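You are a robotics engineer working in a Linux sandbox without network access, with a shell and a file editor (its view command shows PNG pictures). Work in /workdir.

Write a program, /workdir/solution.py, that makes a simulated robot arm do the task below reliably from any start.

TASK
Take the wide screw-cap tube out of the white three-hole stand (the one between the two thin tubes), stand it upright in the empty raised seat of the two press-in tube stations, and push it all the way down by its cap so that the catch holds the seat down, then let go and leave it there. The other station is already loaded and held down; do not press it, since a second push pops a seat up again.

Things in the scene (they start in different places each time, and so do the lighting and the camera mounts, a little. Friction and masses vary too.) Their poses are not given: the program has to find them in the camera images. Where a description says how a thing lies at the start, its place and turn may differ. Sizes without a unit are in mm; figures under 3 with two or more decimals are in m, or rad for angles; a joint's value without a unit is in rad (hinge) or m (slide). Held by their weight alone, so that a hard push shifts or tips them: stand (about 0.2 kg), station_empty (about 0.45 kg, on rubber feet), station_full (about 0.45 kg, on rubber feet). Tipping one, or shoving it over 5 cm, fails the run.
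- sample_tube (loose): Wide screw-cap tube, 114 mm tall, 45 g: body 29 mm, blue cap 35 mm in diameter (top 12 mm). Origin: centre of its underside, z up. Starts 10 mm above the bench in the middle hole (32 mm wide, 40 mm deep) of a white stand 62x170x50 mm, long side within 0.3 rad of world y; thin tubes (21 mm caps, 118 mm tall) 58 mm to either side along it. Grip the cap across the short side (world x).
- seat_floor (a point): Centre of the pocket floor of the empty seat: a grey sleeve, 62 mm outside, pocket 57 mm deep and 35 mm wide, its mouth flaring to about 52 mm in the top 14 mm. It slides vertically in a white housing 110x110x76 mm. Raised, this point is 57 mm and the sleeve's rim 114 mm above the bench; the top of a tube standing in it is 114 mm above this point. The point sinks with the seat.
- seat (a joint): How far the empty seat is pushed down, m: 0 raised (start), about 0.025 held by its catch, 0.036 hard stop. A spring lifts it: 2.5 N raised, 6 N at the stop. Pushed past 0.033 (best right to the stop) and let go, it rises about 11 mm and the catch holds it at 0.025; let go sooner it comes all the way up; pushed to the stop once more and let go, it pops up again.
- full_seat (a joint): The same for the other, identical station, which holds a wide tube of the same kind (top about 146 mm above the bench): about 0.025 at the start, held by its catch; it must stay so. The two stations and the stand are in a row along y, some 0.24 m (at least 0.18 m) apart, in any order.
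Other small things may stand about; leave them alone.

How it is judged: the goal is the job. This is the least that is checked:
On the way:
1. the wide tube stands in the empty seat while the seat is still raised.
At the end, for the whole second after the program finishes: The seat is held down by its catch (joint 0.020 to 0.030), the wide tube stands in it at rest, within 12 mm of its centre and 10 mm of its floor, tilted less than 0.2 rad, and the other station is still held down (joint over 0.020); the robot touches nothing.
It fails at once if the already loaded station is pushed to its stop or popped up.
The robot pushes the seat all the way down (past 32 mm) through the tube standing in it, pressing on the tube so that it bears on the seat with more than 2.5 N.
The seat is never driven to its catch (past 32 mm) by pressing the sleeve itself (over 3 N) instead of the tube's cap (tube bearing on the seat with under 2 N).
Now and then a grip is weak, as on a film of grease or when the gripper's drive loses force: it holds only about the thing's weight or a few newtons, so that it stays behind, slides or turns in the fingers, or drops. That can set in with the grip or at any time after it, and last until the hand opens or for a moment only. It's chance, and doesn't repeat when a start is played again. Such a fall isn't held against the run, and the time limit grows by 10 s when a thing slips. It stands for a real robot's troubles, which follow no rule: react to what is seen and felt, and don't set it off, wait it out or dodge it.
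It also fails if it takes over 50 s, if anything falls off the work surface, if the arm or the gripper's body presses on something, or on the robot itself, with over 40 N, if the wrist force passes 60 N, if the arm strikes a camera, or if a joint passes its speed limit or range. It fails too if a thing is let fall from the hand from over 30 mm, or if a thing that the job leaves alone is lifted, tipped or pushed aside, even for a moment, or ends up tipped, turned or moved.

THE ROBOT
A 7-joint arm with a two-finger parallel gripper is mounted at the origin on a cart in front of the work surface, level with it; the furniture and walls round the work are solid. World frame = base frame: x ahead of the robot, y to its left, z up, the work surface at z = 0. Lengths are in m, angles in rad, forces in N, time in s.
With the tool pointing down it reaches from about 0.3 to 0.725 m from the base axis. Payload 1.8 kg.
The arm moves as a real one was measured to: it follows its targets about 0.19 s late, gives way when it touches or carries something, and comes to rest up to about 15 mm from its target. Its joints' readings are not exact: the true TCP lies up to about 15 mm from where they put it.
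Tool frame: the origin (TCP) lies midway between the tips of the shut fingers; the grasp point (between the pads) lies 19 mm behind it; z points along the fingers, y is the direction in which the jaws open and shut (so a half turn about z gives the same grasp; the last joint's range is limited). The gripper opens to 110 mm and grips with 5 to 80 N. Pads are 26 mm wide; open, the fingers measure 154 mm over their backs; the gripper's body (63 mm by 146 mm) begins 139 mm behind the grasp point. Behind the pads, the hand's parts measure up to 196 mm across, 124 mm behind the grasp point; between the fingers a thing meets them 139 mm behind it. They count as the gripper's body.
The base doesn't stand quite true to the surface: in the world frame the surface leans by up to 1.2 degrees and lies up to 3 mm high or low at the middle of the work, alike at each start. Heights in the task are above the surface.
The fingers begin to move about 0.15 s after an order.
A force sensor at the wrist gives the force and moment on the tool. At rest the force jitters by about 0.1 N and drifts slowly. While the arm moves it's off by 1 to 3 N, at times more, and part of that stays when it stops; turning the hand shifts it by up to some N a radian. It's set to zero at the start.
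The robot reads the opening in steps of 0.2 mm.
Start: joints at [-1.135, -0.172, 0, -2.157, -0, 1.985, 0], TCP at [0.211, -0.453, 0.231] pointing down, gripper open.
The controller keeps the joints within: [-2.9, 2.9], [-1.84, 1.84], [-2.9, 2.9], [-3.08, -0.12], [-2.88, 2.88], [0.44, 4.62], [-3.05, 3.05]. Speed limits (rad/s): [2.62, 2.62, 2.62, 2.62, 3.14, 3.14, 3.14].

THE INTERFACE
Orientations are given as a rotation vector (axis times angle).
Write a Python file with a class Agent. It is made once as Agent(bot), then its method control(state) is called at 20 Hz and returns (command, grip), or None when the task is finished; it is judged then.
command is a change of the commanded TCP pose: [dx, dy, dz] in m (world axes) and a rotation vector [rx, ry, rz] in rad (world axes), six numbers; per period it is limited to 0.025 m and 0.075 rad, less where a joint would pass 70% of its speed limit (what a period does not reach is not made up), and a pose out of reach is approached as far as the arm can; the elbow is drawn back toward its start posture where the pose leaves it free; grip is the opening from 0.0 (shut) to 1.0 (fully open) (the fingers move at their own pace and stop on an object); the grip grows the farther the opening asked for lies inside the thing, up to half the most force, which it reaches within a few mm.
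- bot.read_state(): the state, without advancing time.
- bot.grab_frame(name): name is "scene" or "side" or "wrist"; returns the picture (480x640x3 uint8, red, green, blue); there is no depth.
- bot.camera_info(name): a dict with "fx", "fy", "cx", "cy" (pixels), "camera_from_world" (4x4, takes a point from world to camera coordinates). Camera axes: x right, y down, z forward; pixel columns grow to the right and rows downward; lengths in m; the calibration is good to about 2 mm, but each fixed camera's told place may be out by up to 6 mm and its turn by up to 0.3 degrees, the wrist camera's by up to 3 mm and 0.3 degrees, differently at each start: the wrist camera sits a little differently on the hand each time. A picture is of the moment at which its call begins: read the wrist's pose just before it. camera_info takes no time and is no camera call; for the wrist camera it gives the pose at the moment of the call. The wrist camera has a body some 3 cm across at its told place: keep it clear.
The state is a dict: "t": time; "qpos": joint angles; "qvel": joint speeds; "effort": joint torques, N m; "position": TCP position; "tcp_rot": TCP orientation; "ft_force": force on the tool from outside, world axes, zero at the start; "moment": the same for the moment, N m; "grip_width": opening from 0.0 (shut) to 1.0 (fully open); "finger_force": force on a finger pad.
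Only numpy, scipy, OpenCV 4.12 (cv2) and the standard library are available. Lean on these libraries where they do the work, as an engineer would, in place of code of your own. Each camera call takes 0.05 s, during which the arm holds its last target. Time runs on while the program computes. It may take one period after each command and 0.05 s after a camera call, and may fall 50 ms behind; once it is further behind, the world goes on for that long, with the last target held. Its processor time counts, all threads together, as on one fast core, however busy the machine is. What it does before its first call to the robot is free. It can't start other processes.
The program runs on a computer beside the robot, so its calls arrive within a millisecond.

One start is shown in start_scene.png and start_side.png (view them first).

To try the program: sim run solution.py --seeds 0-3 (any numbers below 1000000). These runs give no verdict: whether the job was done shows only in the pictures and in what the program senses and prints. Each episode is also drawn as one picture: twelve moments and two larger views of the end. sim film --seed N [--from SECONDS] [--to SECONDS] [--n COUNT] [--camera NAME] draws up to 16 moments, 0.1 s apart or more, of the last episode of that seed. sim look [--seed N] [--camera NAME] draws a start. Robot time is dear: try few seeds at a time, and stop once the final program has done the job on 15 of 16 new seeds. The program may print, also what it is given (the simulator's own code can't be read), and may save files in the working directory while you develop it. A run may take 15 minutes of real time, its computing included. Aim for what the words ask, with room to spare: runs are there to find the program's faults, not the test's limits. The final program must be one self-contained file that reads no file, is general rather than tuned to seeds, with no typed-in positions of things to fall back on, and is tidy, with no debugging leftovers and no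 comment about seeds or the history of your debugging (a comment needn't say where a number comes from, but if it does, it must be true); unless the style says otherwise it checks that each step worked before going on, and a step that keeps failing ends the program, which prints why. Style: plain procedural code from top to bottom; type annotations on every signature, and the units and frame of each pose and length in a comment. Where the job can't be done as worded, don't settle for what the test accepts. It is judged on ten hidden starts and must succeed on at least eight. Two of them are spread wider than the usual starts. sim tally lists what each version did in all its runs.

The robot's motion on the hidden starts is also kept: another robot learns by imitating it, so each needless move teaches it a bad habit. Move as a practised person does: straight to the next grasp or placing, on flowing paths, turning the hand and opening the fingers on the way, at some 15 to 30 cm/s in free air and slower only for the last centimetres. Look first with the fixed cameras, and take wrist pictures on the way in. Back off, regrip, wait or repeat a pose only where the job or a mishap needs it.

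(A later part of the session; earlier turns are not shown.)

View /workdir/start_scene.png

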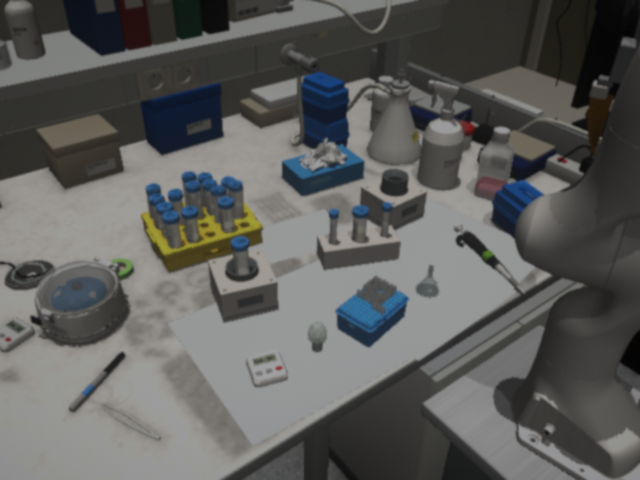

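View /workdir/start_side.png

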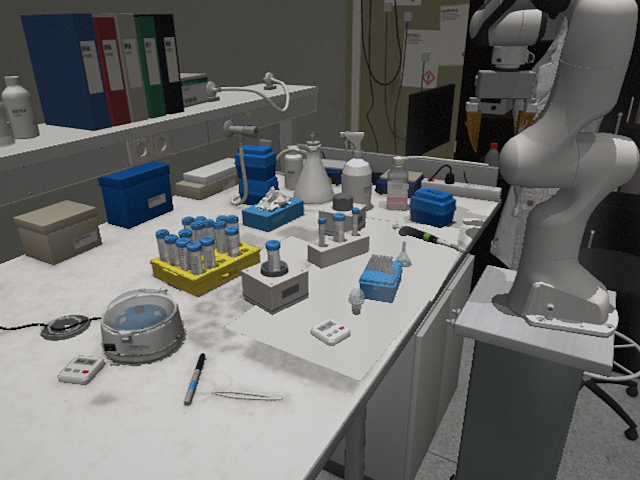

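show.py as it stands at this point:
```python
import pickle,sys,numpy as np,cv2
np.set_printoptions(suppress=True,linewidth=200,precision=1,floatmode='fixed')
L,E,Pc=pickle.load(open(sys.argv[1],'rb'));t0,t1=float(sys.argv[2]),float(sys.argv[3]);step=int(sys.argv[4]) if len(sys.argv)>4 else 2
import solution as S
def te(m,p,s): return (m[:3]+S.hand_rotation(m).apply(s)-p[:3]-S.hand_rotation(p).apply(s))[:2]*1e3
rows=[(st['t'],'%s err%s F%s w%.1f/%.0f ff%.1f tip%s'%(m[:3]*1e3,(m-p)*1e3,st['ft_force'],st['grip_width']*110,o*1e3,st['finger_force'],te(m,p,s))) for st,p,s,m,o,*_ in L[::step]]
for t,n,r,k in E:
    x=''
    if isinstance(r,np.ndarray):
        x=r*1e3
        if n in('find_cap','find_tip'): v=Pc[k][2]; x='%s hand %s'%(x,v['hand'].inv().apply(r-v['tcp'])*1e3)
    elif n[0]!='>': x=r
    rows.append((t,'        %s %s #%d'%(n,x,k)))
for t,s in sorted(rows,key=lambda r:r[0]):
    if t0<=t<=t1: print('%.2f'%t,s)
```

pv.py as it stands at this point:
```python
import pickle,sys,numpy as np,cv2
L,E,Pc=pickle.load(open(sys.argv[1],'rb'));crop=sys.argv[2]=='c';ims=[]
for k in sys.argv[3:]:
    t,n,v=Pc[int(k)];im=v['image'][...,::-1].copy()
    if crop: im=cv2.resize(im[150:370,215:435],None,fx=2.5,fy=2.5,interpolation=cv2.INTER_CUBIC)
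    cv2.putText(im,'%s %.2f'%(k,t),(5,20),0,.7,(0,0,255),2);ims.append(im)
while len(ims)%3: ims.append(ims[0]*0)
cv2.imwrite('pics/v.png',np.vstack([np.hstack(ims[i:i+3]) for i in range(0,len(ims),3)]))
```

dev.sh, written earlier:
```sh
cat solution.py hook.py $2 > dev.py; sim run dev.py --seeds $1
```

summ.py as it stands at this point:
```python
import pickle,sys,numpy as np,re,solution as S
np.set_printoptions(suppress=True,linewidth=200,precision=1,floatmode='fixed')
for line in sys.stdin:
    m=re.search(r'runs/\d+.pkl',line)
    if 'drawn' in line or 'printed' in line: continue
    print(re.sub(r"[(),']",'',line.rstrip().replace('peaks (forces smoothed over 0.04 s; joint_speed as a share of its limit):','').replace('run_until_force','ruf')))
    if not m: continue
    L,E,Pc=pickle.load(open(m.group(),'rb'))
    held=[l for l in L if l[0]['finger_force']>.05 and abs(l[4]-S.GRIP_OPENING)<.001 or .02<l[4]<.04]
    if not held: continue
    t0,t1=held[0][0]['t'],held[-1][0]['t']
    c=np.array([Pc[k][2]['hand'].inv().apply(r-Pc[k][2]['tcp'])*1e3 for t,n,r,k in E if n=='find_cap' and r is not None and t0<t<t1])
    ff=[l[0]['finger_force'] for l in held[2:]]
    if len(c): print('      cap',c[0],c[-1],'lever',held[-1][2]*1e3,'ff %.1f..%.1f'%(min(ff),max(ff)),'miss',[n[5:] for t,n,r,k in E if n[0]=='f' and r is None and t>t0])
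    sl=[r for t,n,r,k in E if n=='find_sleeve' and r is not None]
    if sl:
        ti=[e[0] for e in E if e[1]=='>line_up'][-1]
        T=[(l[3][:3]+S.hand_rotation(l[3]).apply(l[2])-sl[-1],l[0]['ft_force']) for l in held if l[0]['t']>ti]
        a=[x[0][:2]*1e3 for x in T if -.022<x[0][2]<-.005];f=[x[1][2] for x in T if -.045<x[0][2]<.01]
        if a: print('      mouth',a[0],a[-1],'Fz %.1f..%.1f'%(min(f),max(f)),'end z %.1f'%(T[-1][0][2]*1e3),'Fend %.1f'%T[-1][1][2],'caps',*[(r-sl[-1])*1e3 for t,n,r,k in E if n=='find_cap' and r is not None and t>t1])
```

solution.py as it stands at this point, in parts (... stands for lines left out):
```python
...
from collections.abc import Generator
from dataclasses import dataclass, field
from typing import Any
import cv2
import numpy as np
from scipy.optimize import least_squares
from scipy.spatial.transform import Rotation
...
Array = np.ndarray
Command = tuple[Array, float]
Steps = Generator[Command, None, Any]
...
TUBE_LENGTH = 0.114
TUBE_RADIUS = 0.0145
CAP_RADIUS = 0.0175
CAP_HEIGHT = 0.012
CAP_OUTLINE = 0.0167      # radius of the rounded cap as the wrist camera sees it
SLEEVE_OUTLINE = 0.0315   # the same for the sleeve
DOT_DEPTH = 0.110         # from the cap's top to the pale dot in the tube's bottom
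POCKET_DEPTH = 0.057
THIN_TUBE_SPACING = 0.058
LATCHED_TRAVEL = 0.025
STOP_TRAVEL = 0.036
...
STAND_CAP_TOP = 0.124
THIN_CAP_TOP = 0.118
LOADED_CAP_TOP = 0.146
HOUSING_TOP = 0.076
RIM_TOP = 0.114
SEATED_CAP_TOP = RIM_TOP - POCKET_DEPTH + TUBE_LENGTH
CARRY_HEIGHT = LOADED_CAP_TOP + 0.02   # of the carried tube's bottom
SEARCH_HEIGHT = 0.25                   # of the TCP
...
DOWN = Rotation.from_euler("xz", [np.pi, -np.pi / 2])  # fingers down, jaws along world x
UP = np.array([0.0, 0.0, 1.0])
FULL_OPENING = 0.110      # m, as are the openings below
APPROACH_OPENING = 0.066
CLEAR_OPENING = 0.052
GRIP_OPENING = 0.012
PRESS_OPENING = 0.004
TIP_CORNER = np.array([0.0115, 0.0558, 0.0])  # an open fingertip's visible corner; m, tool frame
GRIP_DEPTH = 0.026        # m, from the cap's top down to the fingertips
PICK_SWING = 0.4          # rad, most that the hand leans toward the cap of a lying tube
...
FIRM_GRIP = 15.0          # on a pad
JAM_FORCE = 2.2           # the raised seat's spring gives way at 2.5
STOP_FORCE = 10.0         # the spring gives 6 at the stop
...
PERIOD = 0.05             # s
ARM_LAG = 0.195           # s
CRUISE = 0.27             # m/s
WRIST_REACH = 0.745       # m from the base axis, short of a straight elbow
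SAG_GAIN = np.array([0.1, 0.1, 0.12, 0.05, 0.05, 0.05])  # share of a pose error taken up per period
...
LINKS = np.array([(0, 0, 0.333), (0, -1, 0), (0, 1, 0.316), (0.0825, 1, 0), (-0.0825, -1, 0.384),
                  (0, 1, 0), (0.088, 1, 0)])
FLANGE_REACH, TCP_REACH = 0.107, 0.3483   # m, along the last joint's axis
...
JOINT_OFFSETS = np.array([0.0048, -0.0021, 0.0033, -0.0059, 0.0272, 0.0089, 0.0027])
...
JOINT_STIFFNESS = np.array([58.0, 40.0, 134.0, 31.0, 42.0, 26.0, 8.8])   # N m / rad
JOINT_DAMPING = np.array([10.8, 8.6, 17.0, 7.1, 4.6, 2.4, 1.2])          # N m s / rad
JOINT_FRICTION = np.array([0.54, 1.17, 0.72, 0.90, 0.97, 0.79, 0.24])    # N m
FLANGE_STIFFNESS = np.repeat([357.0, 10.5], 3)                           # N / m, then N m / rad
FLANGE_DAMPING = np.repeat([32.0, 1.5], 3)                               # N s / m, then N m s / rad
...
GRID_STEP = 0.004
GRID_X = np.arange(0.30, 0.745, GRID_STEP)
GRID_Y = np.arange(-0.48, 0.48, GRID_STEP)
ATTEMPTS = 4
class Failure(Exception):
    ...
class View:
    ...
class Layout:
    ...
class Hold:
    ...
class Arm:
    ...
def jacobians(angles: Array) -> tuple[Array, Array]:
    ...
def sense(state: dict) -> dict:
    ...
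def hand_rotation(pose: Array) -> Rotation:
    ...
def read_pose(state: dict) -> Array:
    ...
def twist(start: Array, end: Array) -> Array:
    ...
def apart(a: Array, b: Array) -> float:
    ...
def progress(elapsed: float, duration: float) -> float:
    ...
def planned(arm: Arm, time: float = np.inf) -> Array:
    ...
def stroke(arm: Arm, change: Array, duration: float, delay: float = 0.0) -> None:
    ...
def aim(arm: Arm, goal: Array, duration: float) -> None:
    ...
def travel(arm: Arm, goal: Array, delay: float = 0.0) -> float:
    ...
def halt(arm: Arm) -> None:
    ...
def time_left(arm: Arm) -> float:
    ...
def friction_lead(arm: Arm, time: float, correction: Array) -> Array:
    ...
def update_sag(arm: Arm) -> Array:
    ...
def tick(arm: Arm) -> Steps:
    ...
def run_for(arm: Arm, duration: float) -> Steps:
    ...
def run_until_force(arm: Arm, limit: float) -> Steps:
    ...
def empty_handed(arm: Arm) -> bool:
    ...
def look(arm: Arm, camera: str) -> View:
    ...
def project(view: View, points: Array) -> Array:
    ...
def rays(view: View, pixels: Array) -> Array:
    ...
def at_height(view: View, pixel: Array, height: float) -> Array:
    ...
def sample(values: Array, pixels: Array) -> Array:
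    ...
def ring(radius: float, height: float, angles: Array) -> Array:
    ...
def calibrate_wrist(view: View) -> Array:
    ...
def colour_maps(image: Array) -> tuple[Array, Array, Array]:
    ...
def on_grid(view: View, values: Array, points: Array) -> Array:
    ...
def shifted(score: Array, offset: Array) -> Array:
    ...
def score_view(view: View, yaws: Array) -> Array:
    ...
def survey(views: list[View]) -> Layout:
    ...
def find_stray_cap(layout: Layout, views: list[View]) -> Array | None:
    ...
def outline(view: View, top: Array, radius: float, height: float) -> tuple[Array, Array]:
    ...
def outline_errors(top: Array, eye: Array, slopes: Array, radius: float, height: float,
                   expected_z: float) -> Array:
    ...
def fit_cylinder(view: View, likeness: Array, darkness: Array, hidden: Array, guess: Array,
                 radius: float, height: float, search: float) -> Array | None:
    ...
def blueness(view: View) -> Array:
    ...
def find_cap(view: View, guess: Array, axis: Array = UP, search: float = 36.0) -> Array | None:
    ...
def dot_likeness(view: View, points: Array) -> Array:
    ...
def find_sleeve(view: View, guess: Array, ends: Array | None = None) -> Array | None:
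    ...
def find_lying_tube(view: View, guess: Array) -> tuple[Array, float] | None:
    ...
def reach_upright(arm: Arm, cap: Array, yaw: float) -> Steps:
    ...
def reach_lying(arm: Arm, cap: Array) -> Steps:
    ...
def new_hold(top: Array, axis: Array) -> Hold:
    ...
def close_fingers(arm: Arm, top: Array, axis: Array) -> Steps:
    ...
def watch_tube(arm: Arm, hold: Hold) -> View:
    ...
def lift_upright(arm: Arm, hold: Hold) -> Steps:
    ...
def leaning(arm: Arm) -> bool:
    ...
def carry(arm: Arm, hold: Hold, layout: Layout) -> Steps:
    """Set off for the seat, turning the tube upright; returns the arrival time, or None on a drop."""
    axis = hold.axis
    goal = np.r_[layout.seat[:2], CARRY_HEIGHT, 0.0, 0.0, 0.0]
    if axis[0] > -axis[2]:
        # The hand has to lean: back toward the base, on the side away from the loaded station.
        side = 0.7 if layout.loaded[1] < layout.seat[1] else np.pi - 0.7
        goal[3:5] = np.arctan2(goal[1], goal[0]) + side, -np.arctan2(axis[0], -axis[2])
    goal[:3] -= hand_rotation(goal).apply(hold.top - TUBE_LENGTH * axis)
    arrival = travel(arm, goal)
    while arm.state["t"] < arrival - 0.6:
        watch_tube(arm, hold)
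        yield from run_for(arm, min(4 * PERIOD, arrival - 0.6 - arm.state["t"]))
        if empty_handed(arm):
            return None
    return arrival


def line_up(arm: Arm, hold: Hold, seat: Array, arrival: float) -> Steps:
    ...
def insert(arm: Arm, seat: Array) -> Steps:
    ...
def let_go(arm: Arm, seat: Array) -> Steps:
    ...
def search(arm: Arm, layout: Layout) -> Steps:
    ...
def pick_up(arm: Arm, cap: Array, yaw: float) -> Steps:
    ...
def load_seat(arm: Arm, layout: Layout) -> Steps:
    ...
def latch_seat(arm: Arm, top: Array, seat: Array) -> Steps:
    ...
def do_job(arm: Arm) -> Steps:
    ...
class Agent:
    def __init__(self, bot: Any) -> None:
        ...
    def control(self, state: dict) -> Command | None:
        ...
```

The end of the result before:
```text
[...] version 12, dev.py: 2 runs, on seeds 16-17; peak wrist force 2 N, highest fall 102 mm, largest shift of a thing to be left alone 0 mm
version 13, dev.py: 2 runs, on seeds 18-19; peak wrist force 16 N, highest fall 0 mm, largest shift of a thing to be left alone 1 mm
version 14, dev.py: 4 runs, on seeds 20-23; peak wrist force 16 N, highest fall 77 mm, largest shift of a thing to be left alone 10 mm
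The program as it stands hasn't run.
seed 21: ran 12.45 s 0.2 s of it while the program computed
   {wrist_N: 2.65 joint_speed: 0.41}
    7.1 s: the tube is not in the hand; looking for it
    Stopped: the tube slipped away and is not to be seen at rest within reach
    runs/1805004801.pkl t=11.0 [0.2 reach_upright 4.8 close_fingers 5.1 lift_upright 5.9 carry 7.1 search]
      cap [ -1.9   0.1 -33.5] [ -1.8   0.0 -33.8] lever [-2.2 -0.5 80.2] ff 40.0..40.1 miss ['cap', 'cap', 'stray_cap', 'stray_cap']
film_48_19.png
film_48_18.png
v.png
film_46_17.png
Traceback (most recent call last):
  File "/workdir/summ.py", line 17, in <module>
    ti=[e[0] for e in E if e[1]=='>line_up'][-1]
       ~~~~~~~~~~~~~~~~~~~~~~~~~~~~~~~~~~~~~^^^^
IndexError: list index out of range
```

```bash
cd /workdir; sed -i "s/ti=\[e\[0\] for e in E if e\[1\]=='>line_up'\]\[-1\]/ti=([0]+[e[0] for e in E if e[1]=='>line_up'])[-1]/" summ.py; echo 'cat solution.py hook.py $2 > dev.py; sim run dev.py --seeds $1 > last.log 2>&1; cat last.log >> all.log; cat last.log' > dev.sh; sleep 20; sim tally; ls -t runs | head -7; ls -lt pics | head; for f in $(ls -t runs | head -4); do echo $f; python3 show.py runs/$f 5 60 9999 | grep -E ">|stray|lying" | cut -c1-90| tr -s ' ' | tr '\n' ';'; echo; done
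```

```text
versions 1-3: 19 runs
version 4, dev.py: 1 runs, on seeds 0; peak wrist force 14 N, highest fall 10 mm, largest shift of a thing to be left alone 6 mm
version 5, dev.py: 1 runs, on seeds 0; peak wrist force 17 N, highest fall 0 mm, largest shift of a thing to be left alone 3 mm
version 6, dev.py: 1 runs, on seeds 0; peak wrist force 14 N, highest fall 0 mm, largest shift of a thing to be left alone 0 mm
version 7, dev.py: 12 runs, on seeds 1-12; peak wrist force 18 N, highest fall 58 mm, largest shift of a thing to be left alone 1 mm
version 8, dev.py: 4 runs, on seeds 4-7; peak wrist force 16 N, highest fall 0 mm, largest shift of a thing to be left alone 2 mm
version 9, dev.py: 2 runs, on seeds 13-14; peak wrist force 16 N, highest fall 0 mm, largest shift of a thing to be left alone 1 mm
version 10, dev.py: 3 runs, on seeds 15-17; peak wrist force 31 N, highest fall 142 mm, largest shift of a thing to be left alone 0 mm
version 11, dev.py: 1 runs, on seeds 14; peak wrist force 4 N, highest fall 0 mm, largest shift of a thing to be left alone 0 mm
version 12, dev.py: 2 runs, on seeds 16-17; peak wrist force 2 N, highest fall 102 mm, largest shift of a thing to be left alone 0 mm
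version 13, dev.py: 2 runs, on seeds 18-19; peak wrist force 16 N, highest fall 0 mm, largest shift of a thing to be left alone 1 mm
version 14, dev.py: 4 runs, on seeds 20-23; peak wrist force 16 N, highest fall 77 mm, largest shift of a thing to be left alone 10 mm
version 15, dev.py: 4 runs, on seeds 21-24; peak wrist force 14 N, highest fall 142 mm, largest shift of a thing to be left alone 6 mm
The program as it stands hasn't run.
1818291067.pkl
1814565878.pkl
1813932787.pkl
1805004801.pkl
1755619384.pkl
1713162540.pkl
1708101470.pkl
total 64208
-rw-r--r-- 1 agent agent  954955 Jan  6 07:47 film_48_19.png
-rw-r--r-- 1 agent agent  835376 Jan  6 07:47 film_48_18.png
-rw-r--r-- 1 agent agent 3356279 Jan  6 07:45 v.png
-rw-r--r-- 1 agent agent  862346 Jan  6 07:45 film_46_17.png
-rw-r--r-- 1 agent agent  919190 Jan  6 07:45 film_46_16.png
-rw-r--r-- 1 agent agent  905523 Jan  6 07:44 film_44_14.png
-rw-r--r-- 1 agent agent  979272 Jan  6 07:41 film_43_17.png
-rw-r--r-- 1 agent agent  920200 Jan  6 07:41 film_43_16.png
-rw-r--r-- 1 agent agent  911012 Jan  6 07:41 film_43_15.png
1818291067.pkl
5.22 >line_up #14;6.57 >search #23;8.37 find_stray_cap [480.0 -56.0 165.0] #27;8.67 find_stray_cap [480.0 -56.0 165.0] #29;8.67 >let_go #29;9.32 >latch_seat #30;9.87 >run_until_force #30;
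1814565878.pkl
5.66 >carry #12;6.91 >search #17;9.06 find_stray_cap [640.0 120.0 17.5] #21;9.36 find_stray_cap [640.0 120.0 17.5] #23;9.36 >reach_lying #23;11.26 find_lying_tube (array([0.6, 0.1, 0.0]), 1.02) #24;13.06 find_lying_tube (array([0.6, 0.1, 0.0]), 1.06) #25;13.06 >run_until_force #25;
1813932787.pkl
5.00 >line_up #14;6.50 >search #24;8.30 find_stray_cap [484.0 -72.0 165.0] #28;8.60 find_stray_cap [484.0 -72.0 165.0] #30;8.60 >let_go #30;9.25 >latch_seat #31;9.80 >run_until_force #31;
1805004801.pkl
5.07 >lift_upright #10;5.87 >carry #12;7.12 >search #17;9.52 find_stray_cap None #21;11.07 find_stray_cap None #23;
```

```bash
cd /workdir; du -sh runs data pics; rm -f runs/[349]*.pkl runs/[5]*.pkl runs/11* runs/12[07]* pics/film_[12]* pics/film_3*; python3 show.py runs/1814565878.pkl 12.9 20 3 | cut -c1-130; python3 pv.py runs/1814565878.pkl f 24 25 22; cp pics/v.png pics/v1.png;  python3 pv.py runs/1805004801.pkl f 19 20 21 22 23 18; python3 -c "
import cv2,numpy as np;cv2.imwrite('pics/v.png',np.vstack([cv2.imread('pics/v1.png'),cv2.imread('pics/v.png')]))"
```

View /workdir/pics/v.png

```text
1.1G	runs
136M	data
63M	pics
13.01 [639.6 125.6 163.9] err[  2.5  -0.3  -2.1   4.0   0.4 -20.0] F[-0.1 -0.2 -0.4] w65.9/48 ff0.0 tip[ 2.5 -0.3]
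13.06         find_lying_tube (array([0.6, 0.1, 0.0]), 1.06) #25
13.06         >run_until_force  #25
13.21 [639.9 126.1 165.5] err[  2.8   0.3  -0.5  10.9   1.4 -21.6] F[-0.6 -0.3  0.3] w65.9/48 ff0.0 tip[2.8 0.3]
13.36 [639.5 127.5 165.4] err[  2.6   1.6  -0.1  13.0   1.6 -21.5] F[-0.5  0.2  0.4] w49.2/48 ff0.0 tip[2.6 1.6]
13.51 [638.7 129.5 161.7] err[  3.6   2.8   1.6  13.2   1.9 -20.9] F[-0.2 -0.3  0.9] w48.0/48 ff0.0 tip[3.6 2.8]
13.66 [637.7 130.3 150.4] err[  4.1   2.9   2.7   9.8   1.3 -18.7] F[-0.1 -0.3  0.8] w48.0/48 ff0.0 tip[4.1 2.9]
13.81 [635.7 129.0 134.2] err[  2.3   1.5   1.7   6.2   1.1 -14.1] F[-0.9  1.8  0.6] w48.0/48 ff0.0 tip[2.3 1.5]
13.96 [634.3 127.3 117.4] err[  0.9  -0.2   0.2   2.9   1.3 -10.5] F[-0.2 -0.6  0.4] w48.0/48 ff0.0 tip[ 0.9 -0.2]
14.11 [633.4 126.7 101.4] err[ 0.1 -0.8 -0.6  0.8  1.0 -8.2] F[-0.3  0.2  0.5] w48.0/48 ff0.0 tip[ 0.1 -0.8]
14.26 [632.9 127.3  86.2] err[-0.5 -0.2 -0.5  0.1 -0.0 -5.9] F[-1.6  0.3  0.0] w48.0/48 ff0.0 tip[-0.5 -0.2]
14.41 [632.6 128.2  71.4] err[-0.7  0.8 -0.1 -0.1 -1.4 -3.9] F[-0.3 -0.4  0.3] w48.0/48 ff0.0 tip[-0.7  0.8]
14.56 [634.3 129.7  57.9] err[ 0.9  2.2  1.6  0.0 -5.0 -6.2] F[1.2 2.4 2.5] w48.0/48 ff2.1 tip[0.9 2.2]
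14.71 [637.4 132.7  47.4] err[  4.0   5.2   6.3   1.1 -11.3 -11.8] F[1.5 3.0 4.1] w48.0/48 ff2.7 tip[4.0 5.2]
14.86 [640.5 135.6  36.8] err[  7.1   8.2  19.3  -0.9 -17.0 -17.5] F[ 3.2  4.3 10.5] w48.0/48 ff5.7 tip[7.1 8.2]
15.01 [641.0 136.5  35.0] err[  7.6   9.0  17.3   2.6 -18.3 -18.8] F[4.5 5.6 8.9] w48.0/48 ff5.5 tip[7.6 9.0]
15.16 [641.1 136.2  35.9] err[  7.6   8.8   9.9   2.4 -17.7 -18.6] F[3.3 4.9 3.1] w48.0/48 ff3.1 tip[7.6 8.8]
15.31 [636.2 130.2  41.9] err[  2.2   3.1 -11.6  -4.4  -5.2  -4.6] F[ 1.4  2.5 -2.7] w48.0/48 ff0.9 tip[2.2 3.1]
15.46 [631.7 124.4  70.0] err[ -3.0  -2.3 -23.1  -7.3   9.8   6.2] F[-2.1 -1.4 -0.8] w48.0/48 ff0.0 tip[-3.0 -2.3]
15.61 [631.3 121.2 117.7] err[ -4.1  -5.2 -14.6   0.0  10.7   4.6] F[ 0.0 -1.0  2.4] w48.0/48 ff0.0 tip[-4.1 -5.2]
15.76 [631.8 120.9 160.5] err[-4.1 -5.2  1.9  6.3  2.5 -2.5] F[-0.2 -0.2  3.5] w48.0/48 ff0.0 tip[-4.1 -5.2]
```

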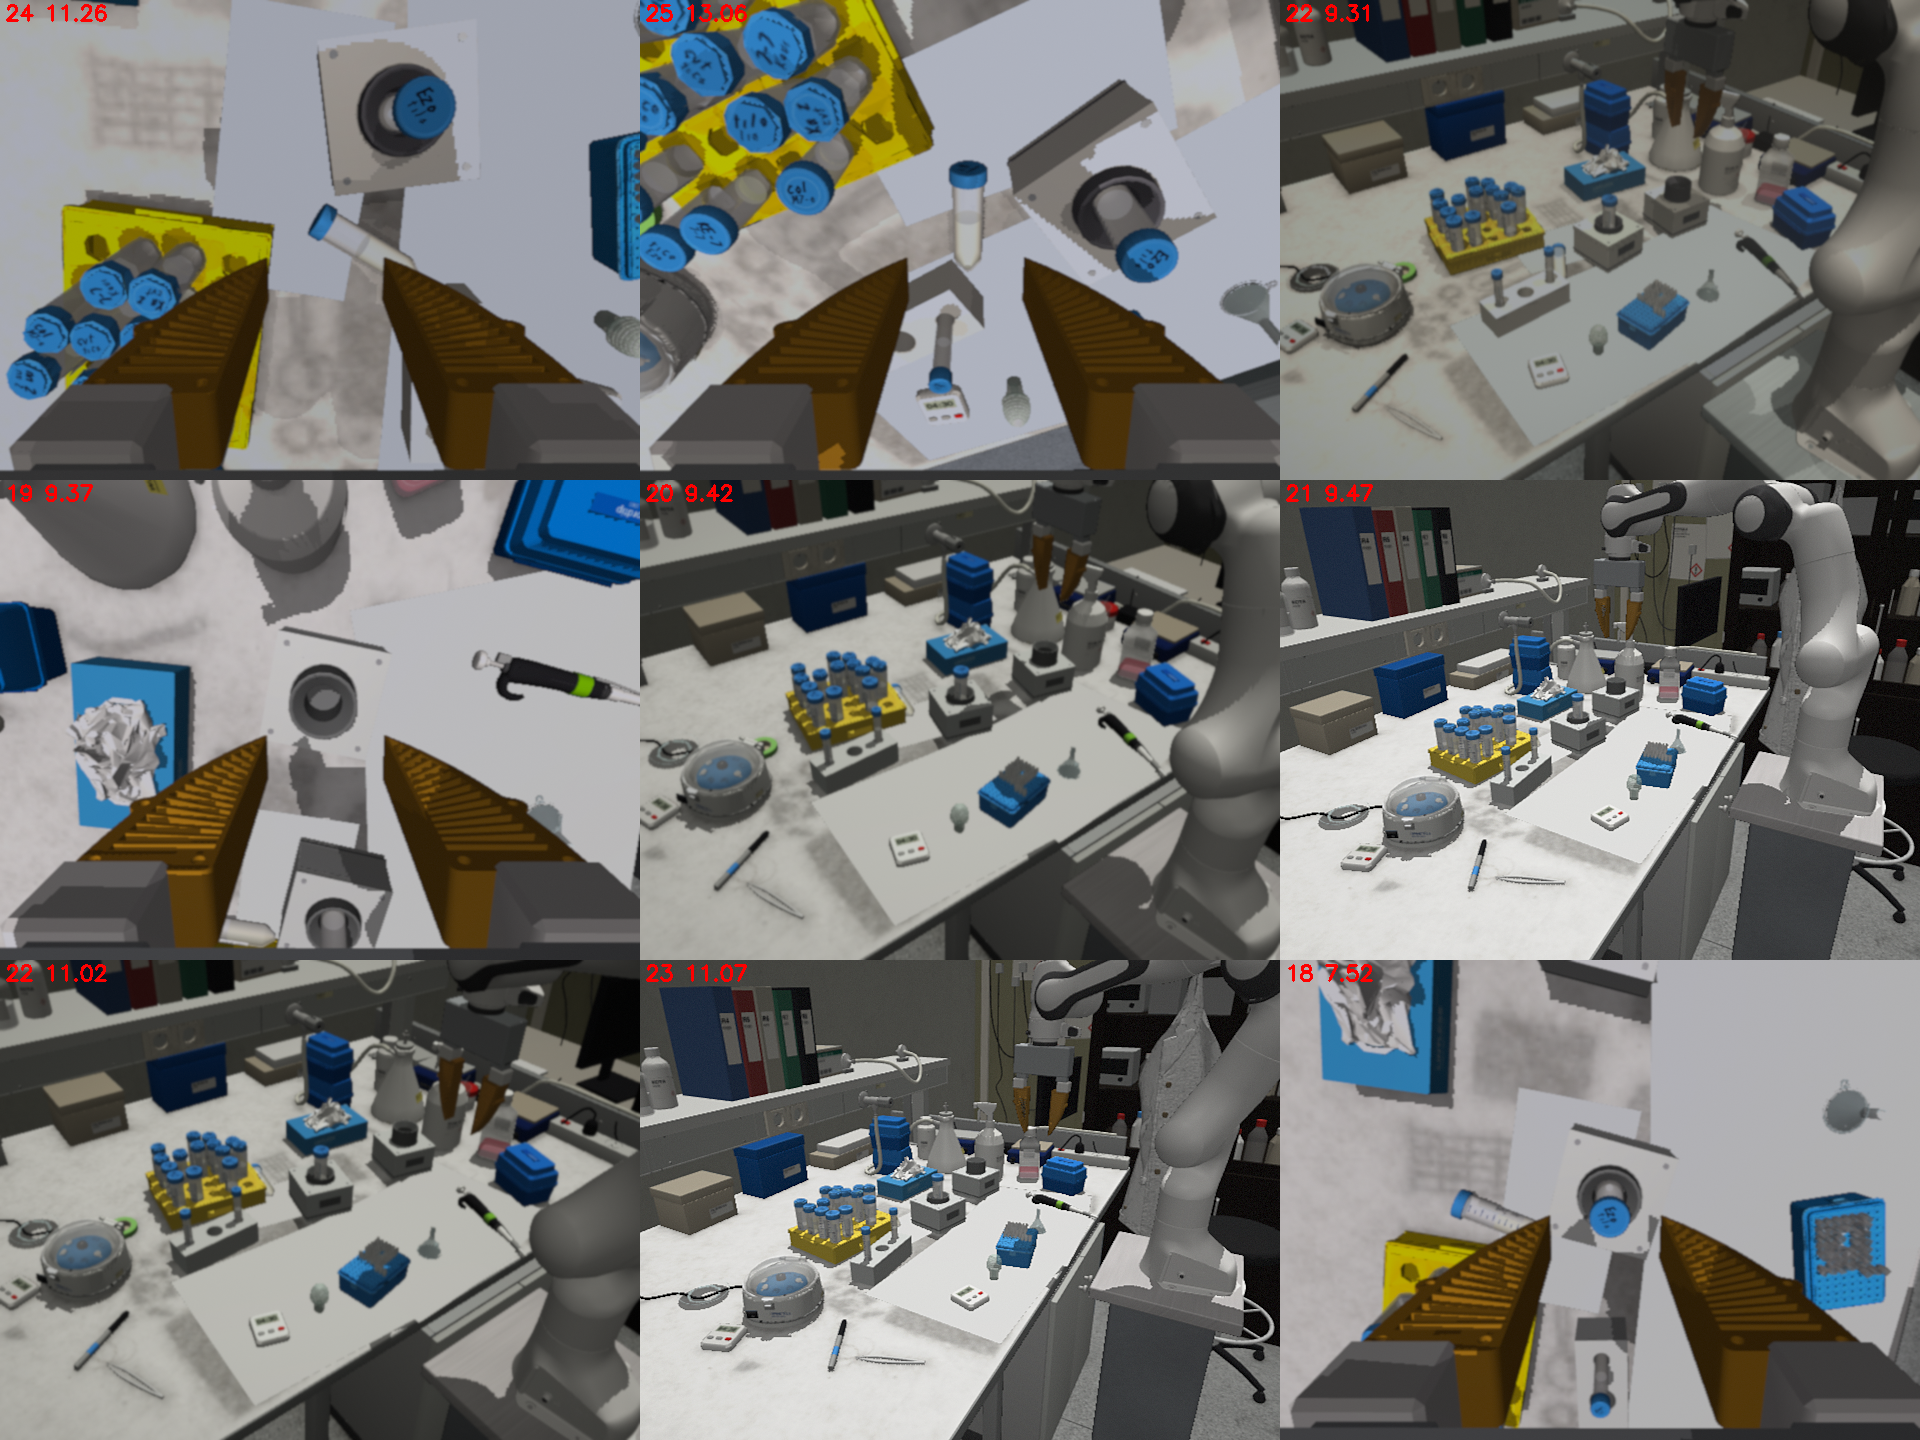

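```bash
cd /workdir; cat > sab_lay.py <<'E'
_c=carry;_N=[]
def carry(arm,hold,layout):
    if _N: return (yield from _c(arm,hold,layout))
    _N.append(1);rg=np.random.default_rng();yaw=rg.uniform(-.6,2.6);sw=rg.choice([-.45,.45]);print('lay',yaw,sw)
    spot=np.array([.39,.36]) if layout.tube[1]>0 or 1 else 0
    g=np.r_[spot,.26,yaw+.5,sw,0];yield from run_for(arm,travel(arm,g)-arm.state['t'])
    g[2]=.012-hand_rotation(g).apply(arm.lever)[2];yield from run_for(arm,travel(arm,g)-arm.state['t']+.3)
    arm.opening=.07;yield from run_for(arm,.6);return None
E
sh dev.sh 25-27 sab_lay.py | python3 summ.py; ls -t pics | head -3
```

```text
seed 25: stopped at 50.00 s: out of time 50.0 s 0.07 s of it while the program computed
   {wrist_N: 5.75 joint_speed: 0.71}
    lay 2.1975988168974734 0.45
    10.2 s: the tube is not in the hand; looking for it
    47.2 s: the tube is not in the hand; looking for it
seed 26: ran 23.83 s 0.13 s of it while the program computed
   {wrist_N: 3.95 joint_speed: 0.3}
    lay -0.3194626965267868 0.45
    9.2 s: the tube is not in the hand; looking for it
    13.4 s: the tube is not in the hand; looking for it
    16.8 s: the tube is not in the hand; looking for it
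    20.2 s: the tube is not in the hand; looking for it
    Stopped: could not bring the tube to the seat
    runs/1944495243.pkl t=22.4 [0.2 reach_upright 4.1 close_fingers 4.3 lift_upright 9.2 search 12.3 reach_lying 13.4 search 15.7 reach_lying 16.8 search 19.1 reach_lying 20.2 search]
      cap [ -0.5   0.3 -31.2] [ -0.5   0.3 -31.2] lever [ 0.0 -1.1 82.9] ff 40.0..40.0 miss ['cap', 'lying_tube', 'cap', 'lying_tube', 'cap', 'lying_tube', 'cap']
      mouth [  68.6 -212.5] [-124.4  202.3] Fz -2.9..2.5 end z -105.1 Fend -0.8 caps
seed 27: ran 21.22 s 0.07 s of it while the program computed
   {wrist_N: 8.84 joint_speed: 0.37}
    lay 1.0771587789868153 0.45
    8.8 s: the tube is not in the hand; looking for it
    Stopped: there is no room for the fingers beside the dropped tube
    runs/1908396282.pkl t=19.9 [0.2 reach_upright 3.5 close_fingers 3.7 lift_upright 8.8 search 12.8 reach_lying 17.2 ruf]
      cap [ -0.0   0.0 -32.7] [  0.1  -0.0 -33.0] lever [ 1.1 -0.3 82.1] ff 40.0..40.0 miss ['cap']
      mouth [ -14.8 -180.2] [-209.1  273.4] Fz -3.0..2.1 end z -102.2 Fend 4.3 caps
3 run
film_59_27.png
film_59_26.png
film_59_25.png
```

View /workdir/pics/film_59_25.png

View /workdir/pics/film_59_26.png

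View /workdir/pics/film_59_27.png

```bash
cd /workdir; python3 show.py runs/1908396282.pkl 11 20 6 | cut -c1-130;python3 show.py runs/1944495243.pkl 11 14 999 | cut -c1-130
```

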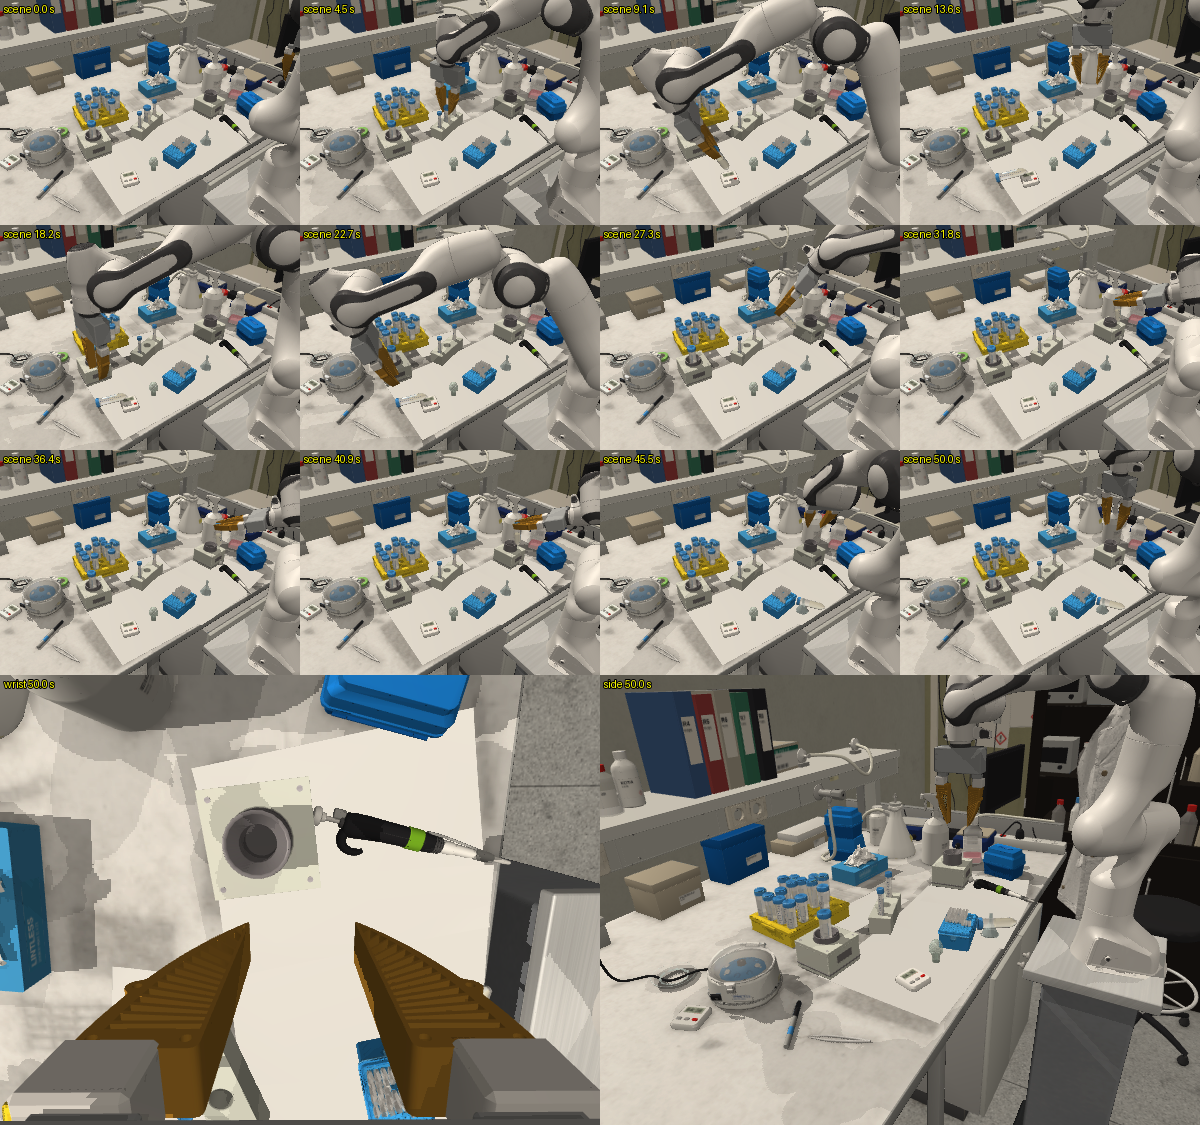

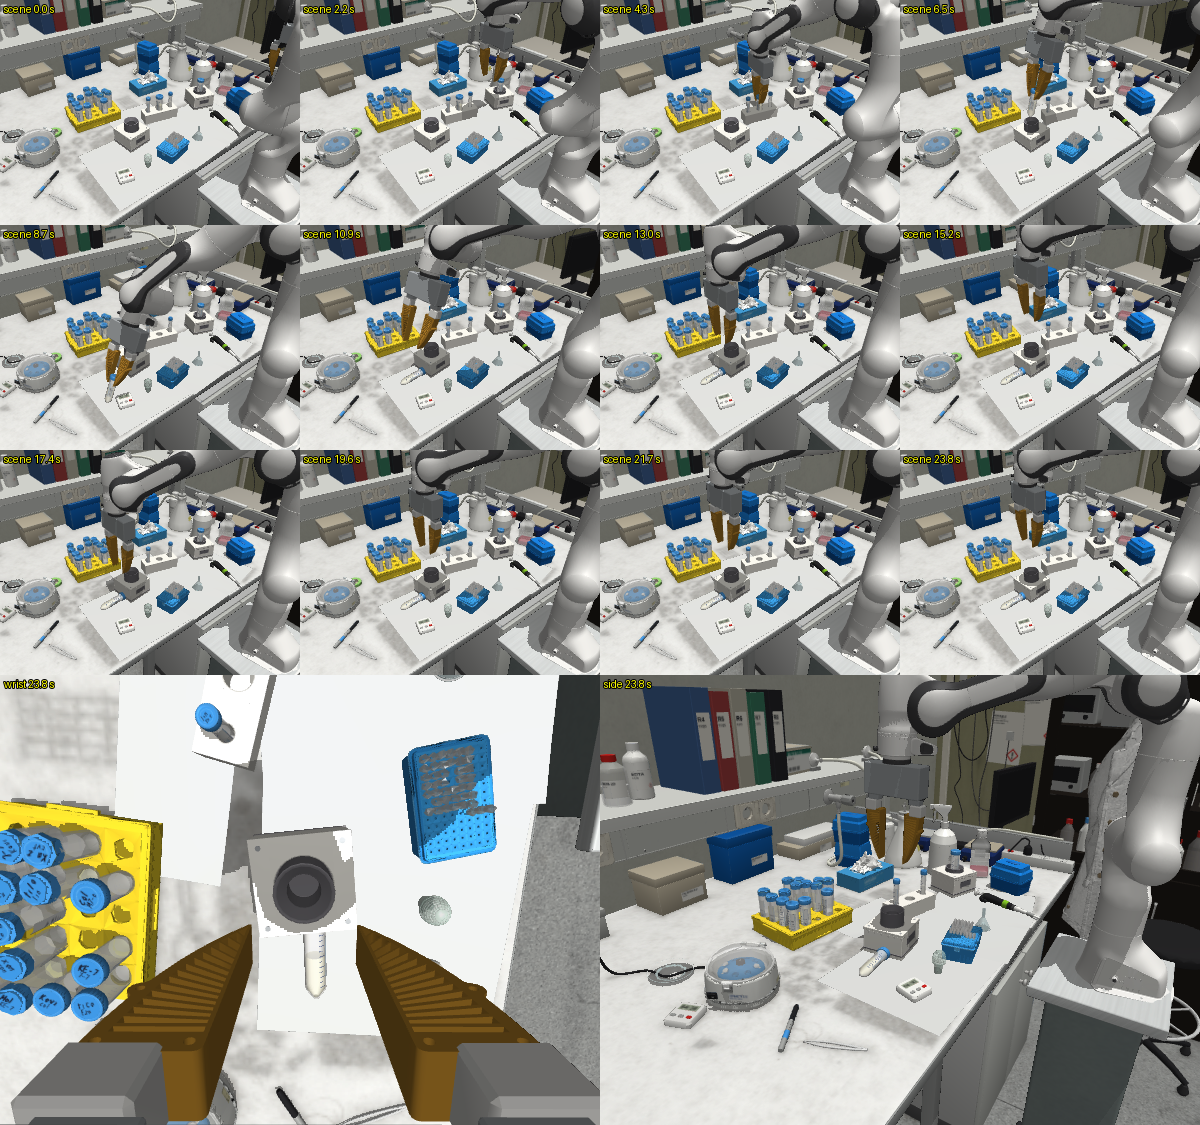

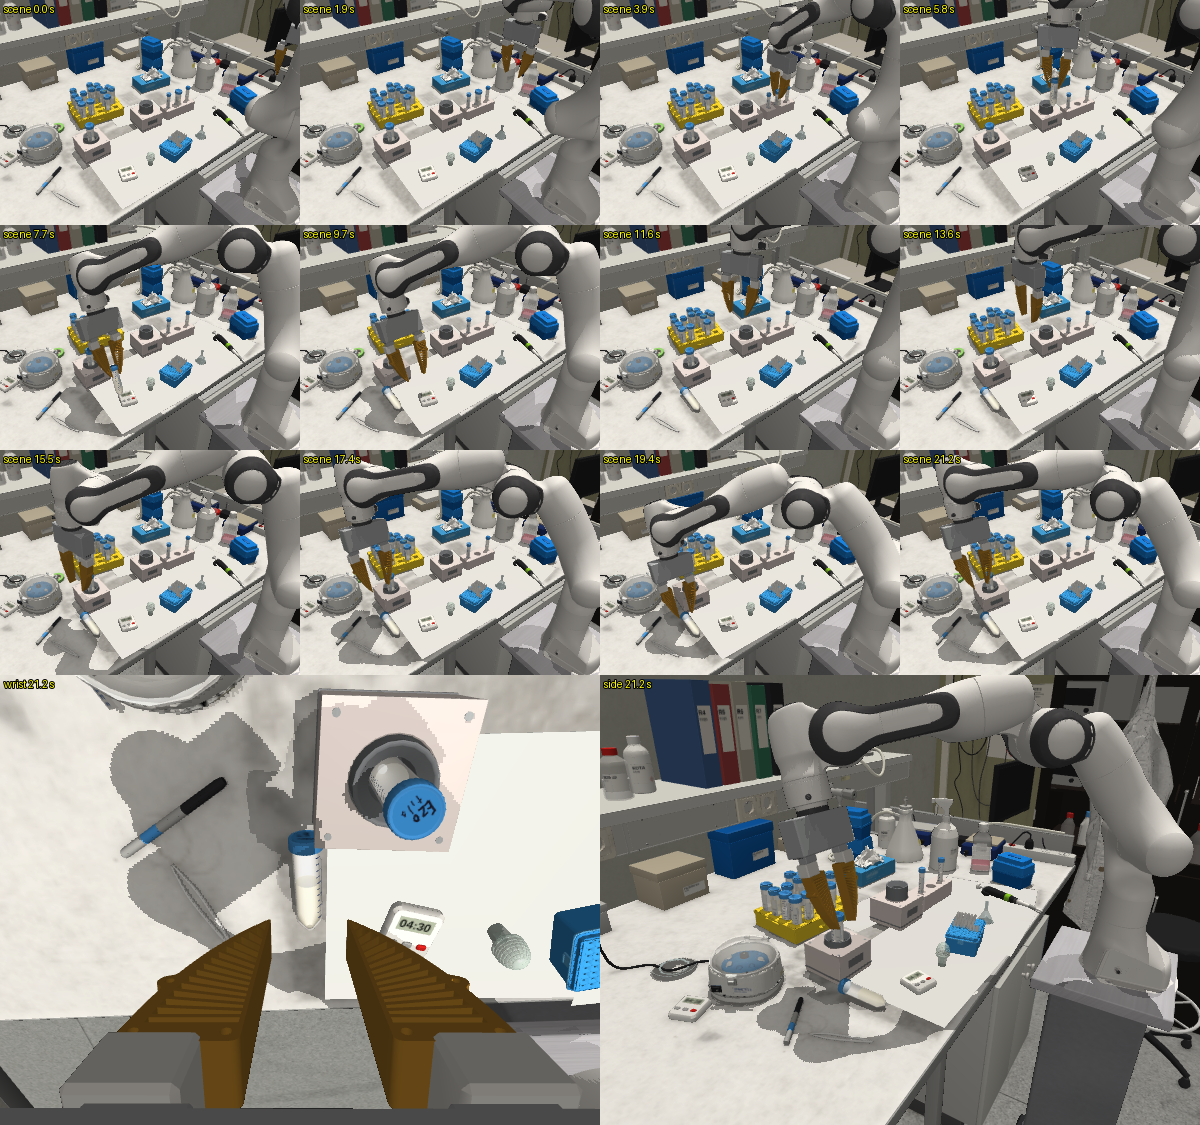

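```text
11.28 [480.3 221.8 251.8] err[ 2.3 -2.6  1.8  3.6  4.0 12.6] F[-0.3  0.9 -0.2] w65.9/66 ff0.0 tip[ 2.3 -2.6]
11.57 [508.7 174.5 248.7] err[-1.1 -0.9 -1.3  1.7  4.6 16.1] F[-1.8 -1.2 -0.5] w65.9/66 ff0.0 tip[-1.1 -0.9]
11.88 [538.6 126.8 249.0] err[-3.1  0.5 -1.0  3.9  5.7 16.5] F[-1.1  1.0  1.4] w65.9/66 ff0.0 tip[-3.1  0.5]
12.18 [561.2  94.0 247.6] err[-1.8  0.5 -2.4 14.2  6.7 14.9] F[ 0.2 -0.7  0.8] w65.9/66 ff0.0 tip[-1.8  0.5]
12.38         find_sleeve [568.5  85.0 115.3] #14
12.47         find_stray_cap [488.0 444.0  17.5] #16
12.62 [565.6  91.1 248.5] err[ 1.6 -0.9 -1.5 -8.3  1.7 13.3] F[-0.5 -0.2 -0.3] w65.9/66 ff0.0 tip[ 1.6 -0.9]
12.78         find_stray_cap [488.0 444.0  17.5] #18
12.78         >reach_lying  #18
13.03 [565.2  93.4 249.3] err[ 1.2  1.2 -0.6 -8.0  2.3 11.8] F[-0.6 -1.0  0.3] w65.9/66 ff0.0 tip[1.2 1.2]
13.32 [557.5 123.7 243.8] err[  0.9  -2.6   2.0 -10.6   5.0   8.5] F[ 1.6 -0.0  0.7] w65.9/66 ff0.0 tip[ 0.9 -2.6]
13.62 [535.1 203.1 225.4] err[-5.1  0.6  1.8 -5.0  2.3 10.1] F[-0.8  1.4  0.7] w65.9/66 ff0.0 tip[-5.1  0.6]
13.93 [518.2 277.3 204.6] err[-5.3 -2.3 -0.6 -1.7 -7.1  8.4] F[-1.2 -0.7 -0.0] w65.9/66 ff0.0 tip[-5.3 -2.3]
14.22 [503.5 352.7 188.0] err[-3.4 -4.0  1.2 -1.8 -6.4  7.2] F[ 0.2 -0.1 -1.8] w65.9/66 ff0.0 tip[-3.4 -4.0]
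14.53 [486.6 425.6 169.7] err[-4.9 -2.1 -0.2  1.4 -3.9  8.3] F[-1.0  1.8  0.3] w65.9/66 ff0.0 tip[-4.9 -2.1]
14.82 [483.4 448.4 161.9] err[-4.6  4.4 -4.1  2.3 -2.9 11.2] F[-0.7  1.1  0.5] w65.9/66 ff0.0 tip[-4.6  4.4]
14.88         find_lying_tube (array([0.5, 0.4, 0.0]), 1.6) #19
15.18 [490.2 444.3 165.4] err[ 2.2  0.3 -0.6  2.4 -1.4  7.0] F[-0.7 -0.1  0.5] w65.9/66 ff0.0 tip[2.2 0.3]
15.47 [488.0 447.7 166.2] err[0.8 3.4 0.2 0.5 2.1 4.0] F[ 0.2  0.2 -0.7] w65.9/66 ff0.0 tip[0.8 3.4]
15.78 [489.0 442.7 167.2] err[  3.3  -2.2   1.2 -15.3   1.8  -3.8] F[-0.4 -0.4  0.3] w65.9/66 ff0.0 tip[ 3.3 -2.2]
16.07 [484.9 441.2 168.0] err[  0.7  -4.2   2.0 -14.6  -2.1 -11.2] F[-0.8  0.0  1.0] w65.9/66 ff0.0 tip[ 0.7 -4.2]
16.38 [481.6 443.6 168.0] err[ -1.3  -2.3   2.0  -8.6  -4.6 -14.9] F[-0.2  0.2  1.0] w65.9/66 ff0.0 tip[-1.3 -2.3]
16.68 [480.5 445.8 167.9] err[ -0.9  -0.7   1.9  -0.5  -5.0 -18.1] F[-0.4 -0.3  1.0] w65.9/66 ff0.0 tip[-0.9 -0.7]
16.98 [480.8 446.7 166.0] err[  0.4  -0.1   0.0  -9.6  -1.5 -23.4] F[-0.1  1.0  0.7] w65.9/66 ff0.0 tip[ 0.4 -0.1]
17.23         find_lying_tube (array([0.5, 0.4, 0.0]), 1.5) #20
17.23         >run_until_force  #20
17.32 [479.2 449.8 165.4] err[ -1.0   2.9  -0.6  13.7   5.5 -26.6] F[-0.5  0.9  1.0] w65.9/48 ff0.0 tip[-1.0  2.9]
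17.62 [479.1 449.4 163.7] err[  0.3   2.3   0.9  14.2   2.3 -21.0] F[-0.1  0.0  1.0] w48.1/48 ff0.0 tip[0.3 2.3]
17.93 [477.5 449.5 141.1] err[  1.6   2.0   3.6  10.3   2.6 -18.2] F[-0.4  1.4  1.4] w48.0/48 ff0.0 tip[1.6 2.0]
18.23 [477.0 447.9 105.5] err[  1.1   0.3  -1.5   5.2   4.6 -11.5] F[ 0.3  0.8 -1.2] w48.0/48 ff0.0 tip[1.1 0.3]
18.52 [476.5 447.5  76.3] err[ 0.6 -0.0 -0.3  1.7  3.0 -8.0] F[ 0.8  1.2 -1.2] w48.0/48 ff0.0 tip[ 0.6 -0.0]
18.82 [469.4 448.3  51.1] err[-6.5  0.8  5.0 -3.1 15.8 -3.1] F[-4.2 -0.0  3.6] w48.0/48 ff2.1 tip[-6.5  0.8]
19.12 [461.6 448.3  29.6] err[-14.3   0.7  12.1  -4.6  31.0   6.3] F[-5.7  1.6  6.5] w48.0/48 ff3.9 tip[-14.3   0.7]
19.43 [472.9 448.6  36.2] err[-3.5  1.1 -6.0 -9.8 14.0  1.3] F[-2.3  1.7 -1.5] w48.0/48 ff0.8 tip[-3.5  1.1]
19.73 [487.7 450.6 106.7] err[  9.7   3.2 -13.2   3.8  -4.5 -10.4] F[-1.0  1.9 -0.2] w48.0/48 ff0.0 tip[9.7 3.2]
11.88         find_sleeve [509.1 192.2 112.8] #16
11.97         find_stray_cap [484.0 256.0  17.5] #18
12.28         find_stray_cap [484.0 256.0  17.5] #20
12.28         >reach_lying  #20
13.38         find_lying_tube None #21
13.38         >search  #21
13.78         find_cap None #22
```

```bash
cd /workdir; python3 - <<'E'
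s=open('solution.py').read()
def rep(a,b):
    global s
    assert s.count(a)==1,a
    s=s.replace(a,b)
rep('''        # The hand has to lean: back toward the base, on the side away from the loaded station.
        side = 0.7 if layout.loaded[1] < layout.seat[1] else np.pi - 0.7
''','''        # The hand has to lean: away from the loaded station, and back the farther out the seat is.
        back = np.interp(np.linalg.norm(goal[:2]), [0.45, 0.70], [0.1, 0.7])
        side = back if layout.loaded[1] < layout.seat[1] else np.pi - back
''')
open('solution.py','w').write(s)
E
sed -i "s/st\['t'\]>58/st['t']>48.5/" hook.py; sed -i 's/yaw=rg.uniform(-.6,2.6);sw=rg.choice(\[-.45,.45\])/yaw=rg.uniform(2.1,2.5);sw=.45/; s/\[.39,.36\]/[.38,.42]/' sab_lay.py;  sh dev.sh 25-26 sab_lay.py | python3 summ.py
```

```text
seed 25: ran 18.28 s 0.13 s of it while the program computed
   {wrist_N: 5.67 joint_speed: 0.37}
    lay 2.4248052671425313 0.45
    10.4 s: the tube is not in the hand; looking for it
    Stopped: the tube slipped away and is not to be seen at rest within reach
    runs/2044592694.pkl t=16.8 [0.2 reach_upright 4.2 close_fingers 4.5 lift_upright 10.4 search]
      cap [ -1.7   0.3 -29.6] [ -1.8   0.3 -29.4] lever [-1.1  0.7 84.1] ff 40.0..40.0 miss ['cap', 'stray_cap', 'stray_cap']
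      mouth [ 63.9 334.4] [-139.7  618.0] Fz -2.0..3.1 end z -108.3 Fend -0.6 caps
seed 26: ran 18.24 s 0.14 s of it while the program computed
   {wrist_N: 3.87 joint_speed: 0.37}
    lay 2.261161543845222 0.45
    10.6 s: the tube is not in the hand; looking for it
    Stopped: the tube slipped away and is not to be seen at rest within reach
    runs/2045853052.pkl t=16.8 [0.2 reach_upright 4.1 close_fingers 4.3 lift_upright 10.6 search]
      cap [ -0.4   0.3 -31.7] [ -0.4   0.3 -31.5] lever [ 0.1 -1.1 82.6] ff 40.0..40.0 miss ['cap', 'stray_cap', 'stray_cap']
      mouth [  68.9 -212.4] [-142.2  196.1] Fz -3.2..2.3 end z -104.9 Fend -1.2 caps
2 run
```

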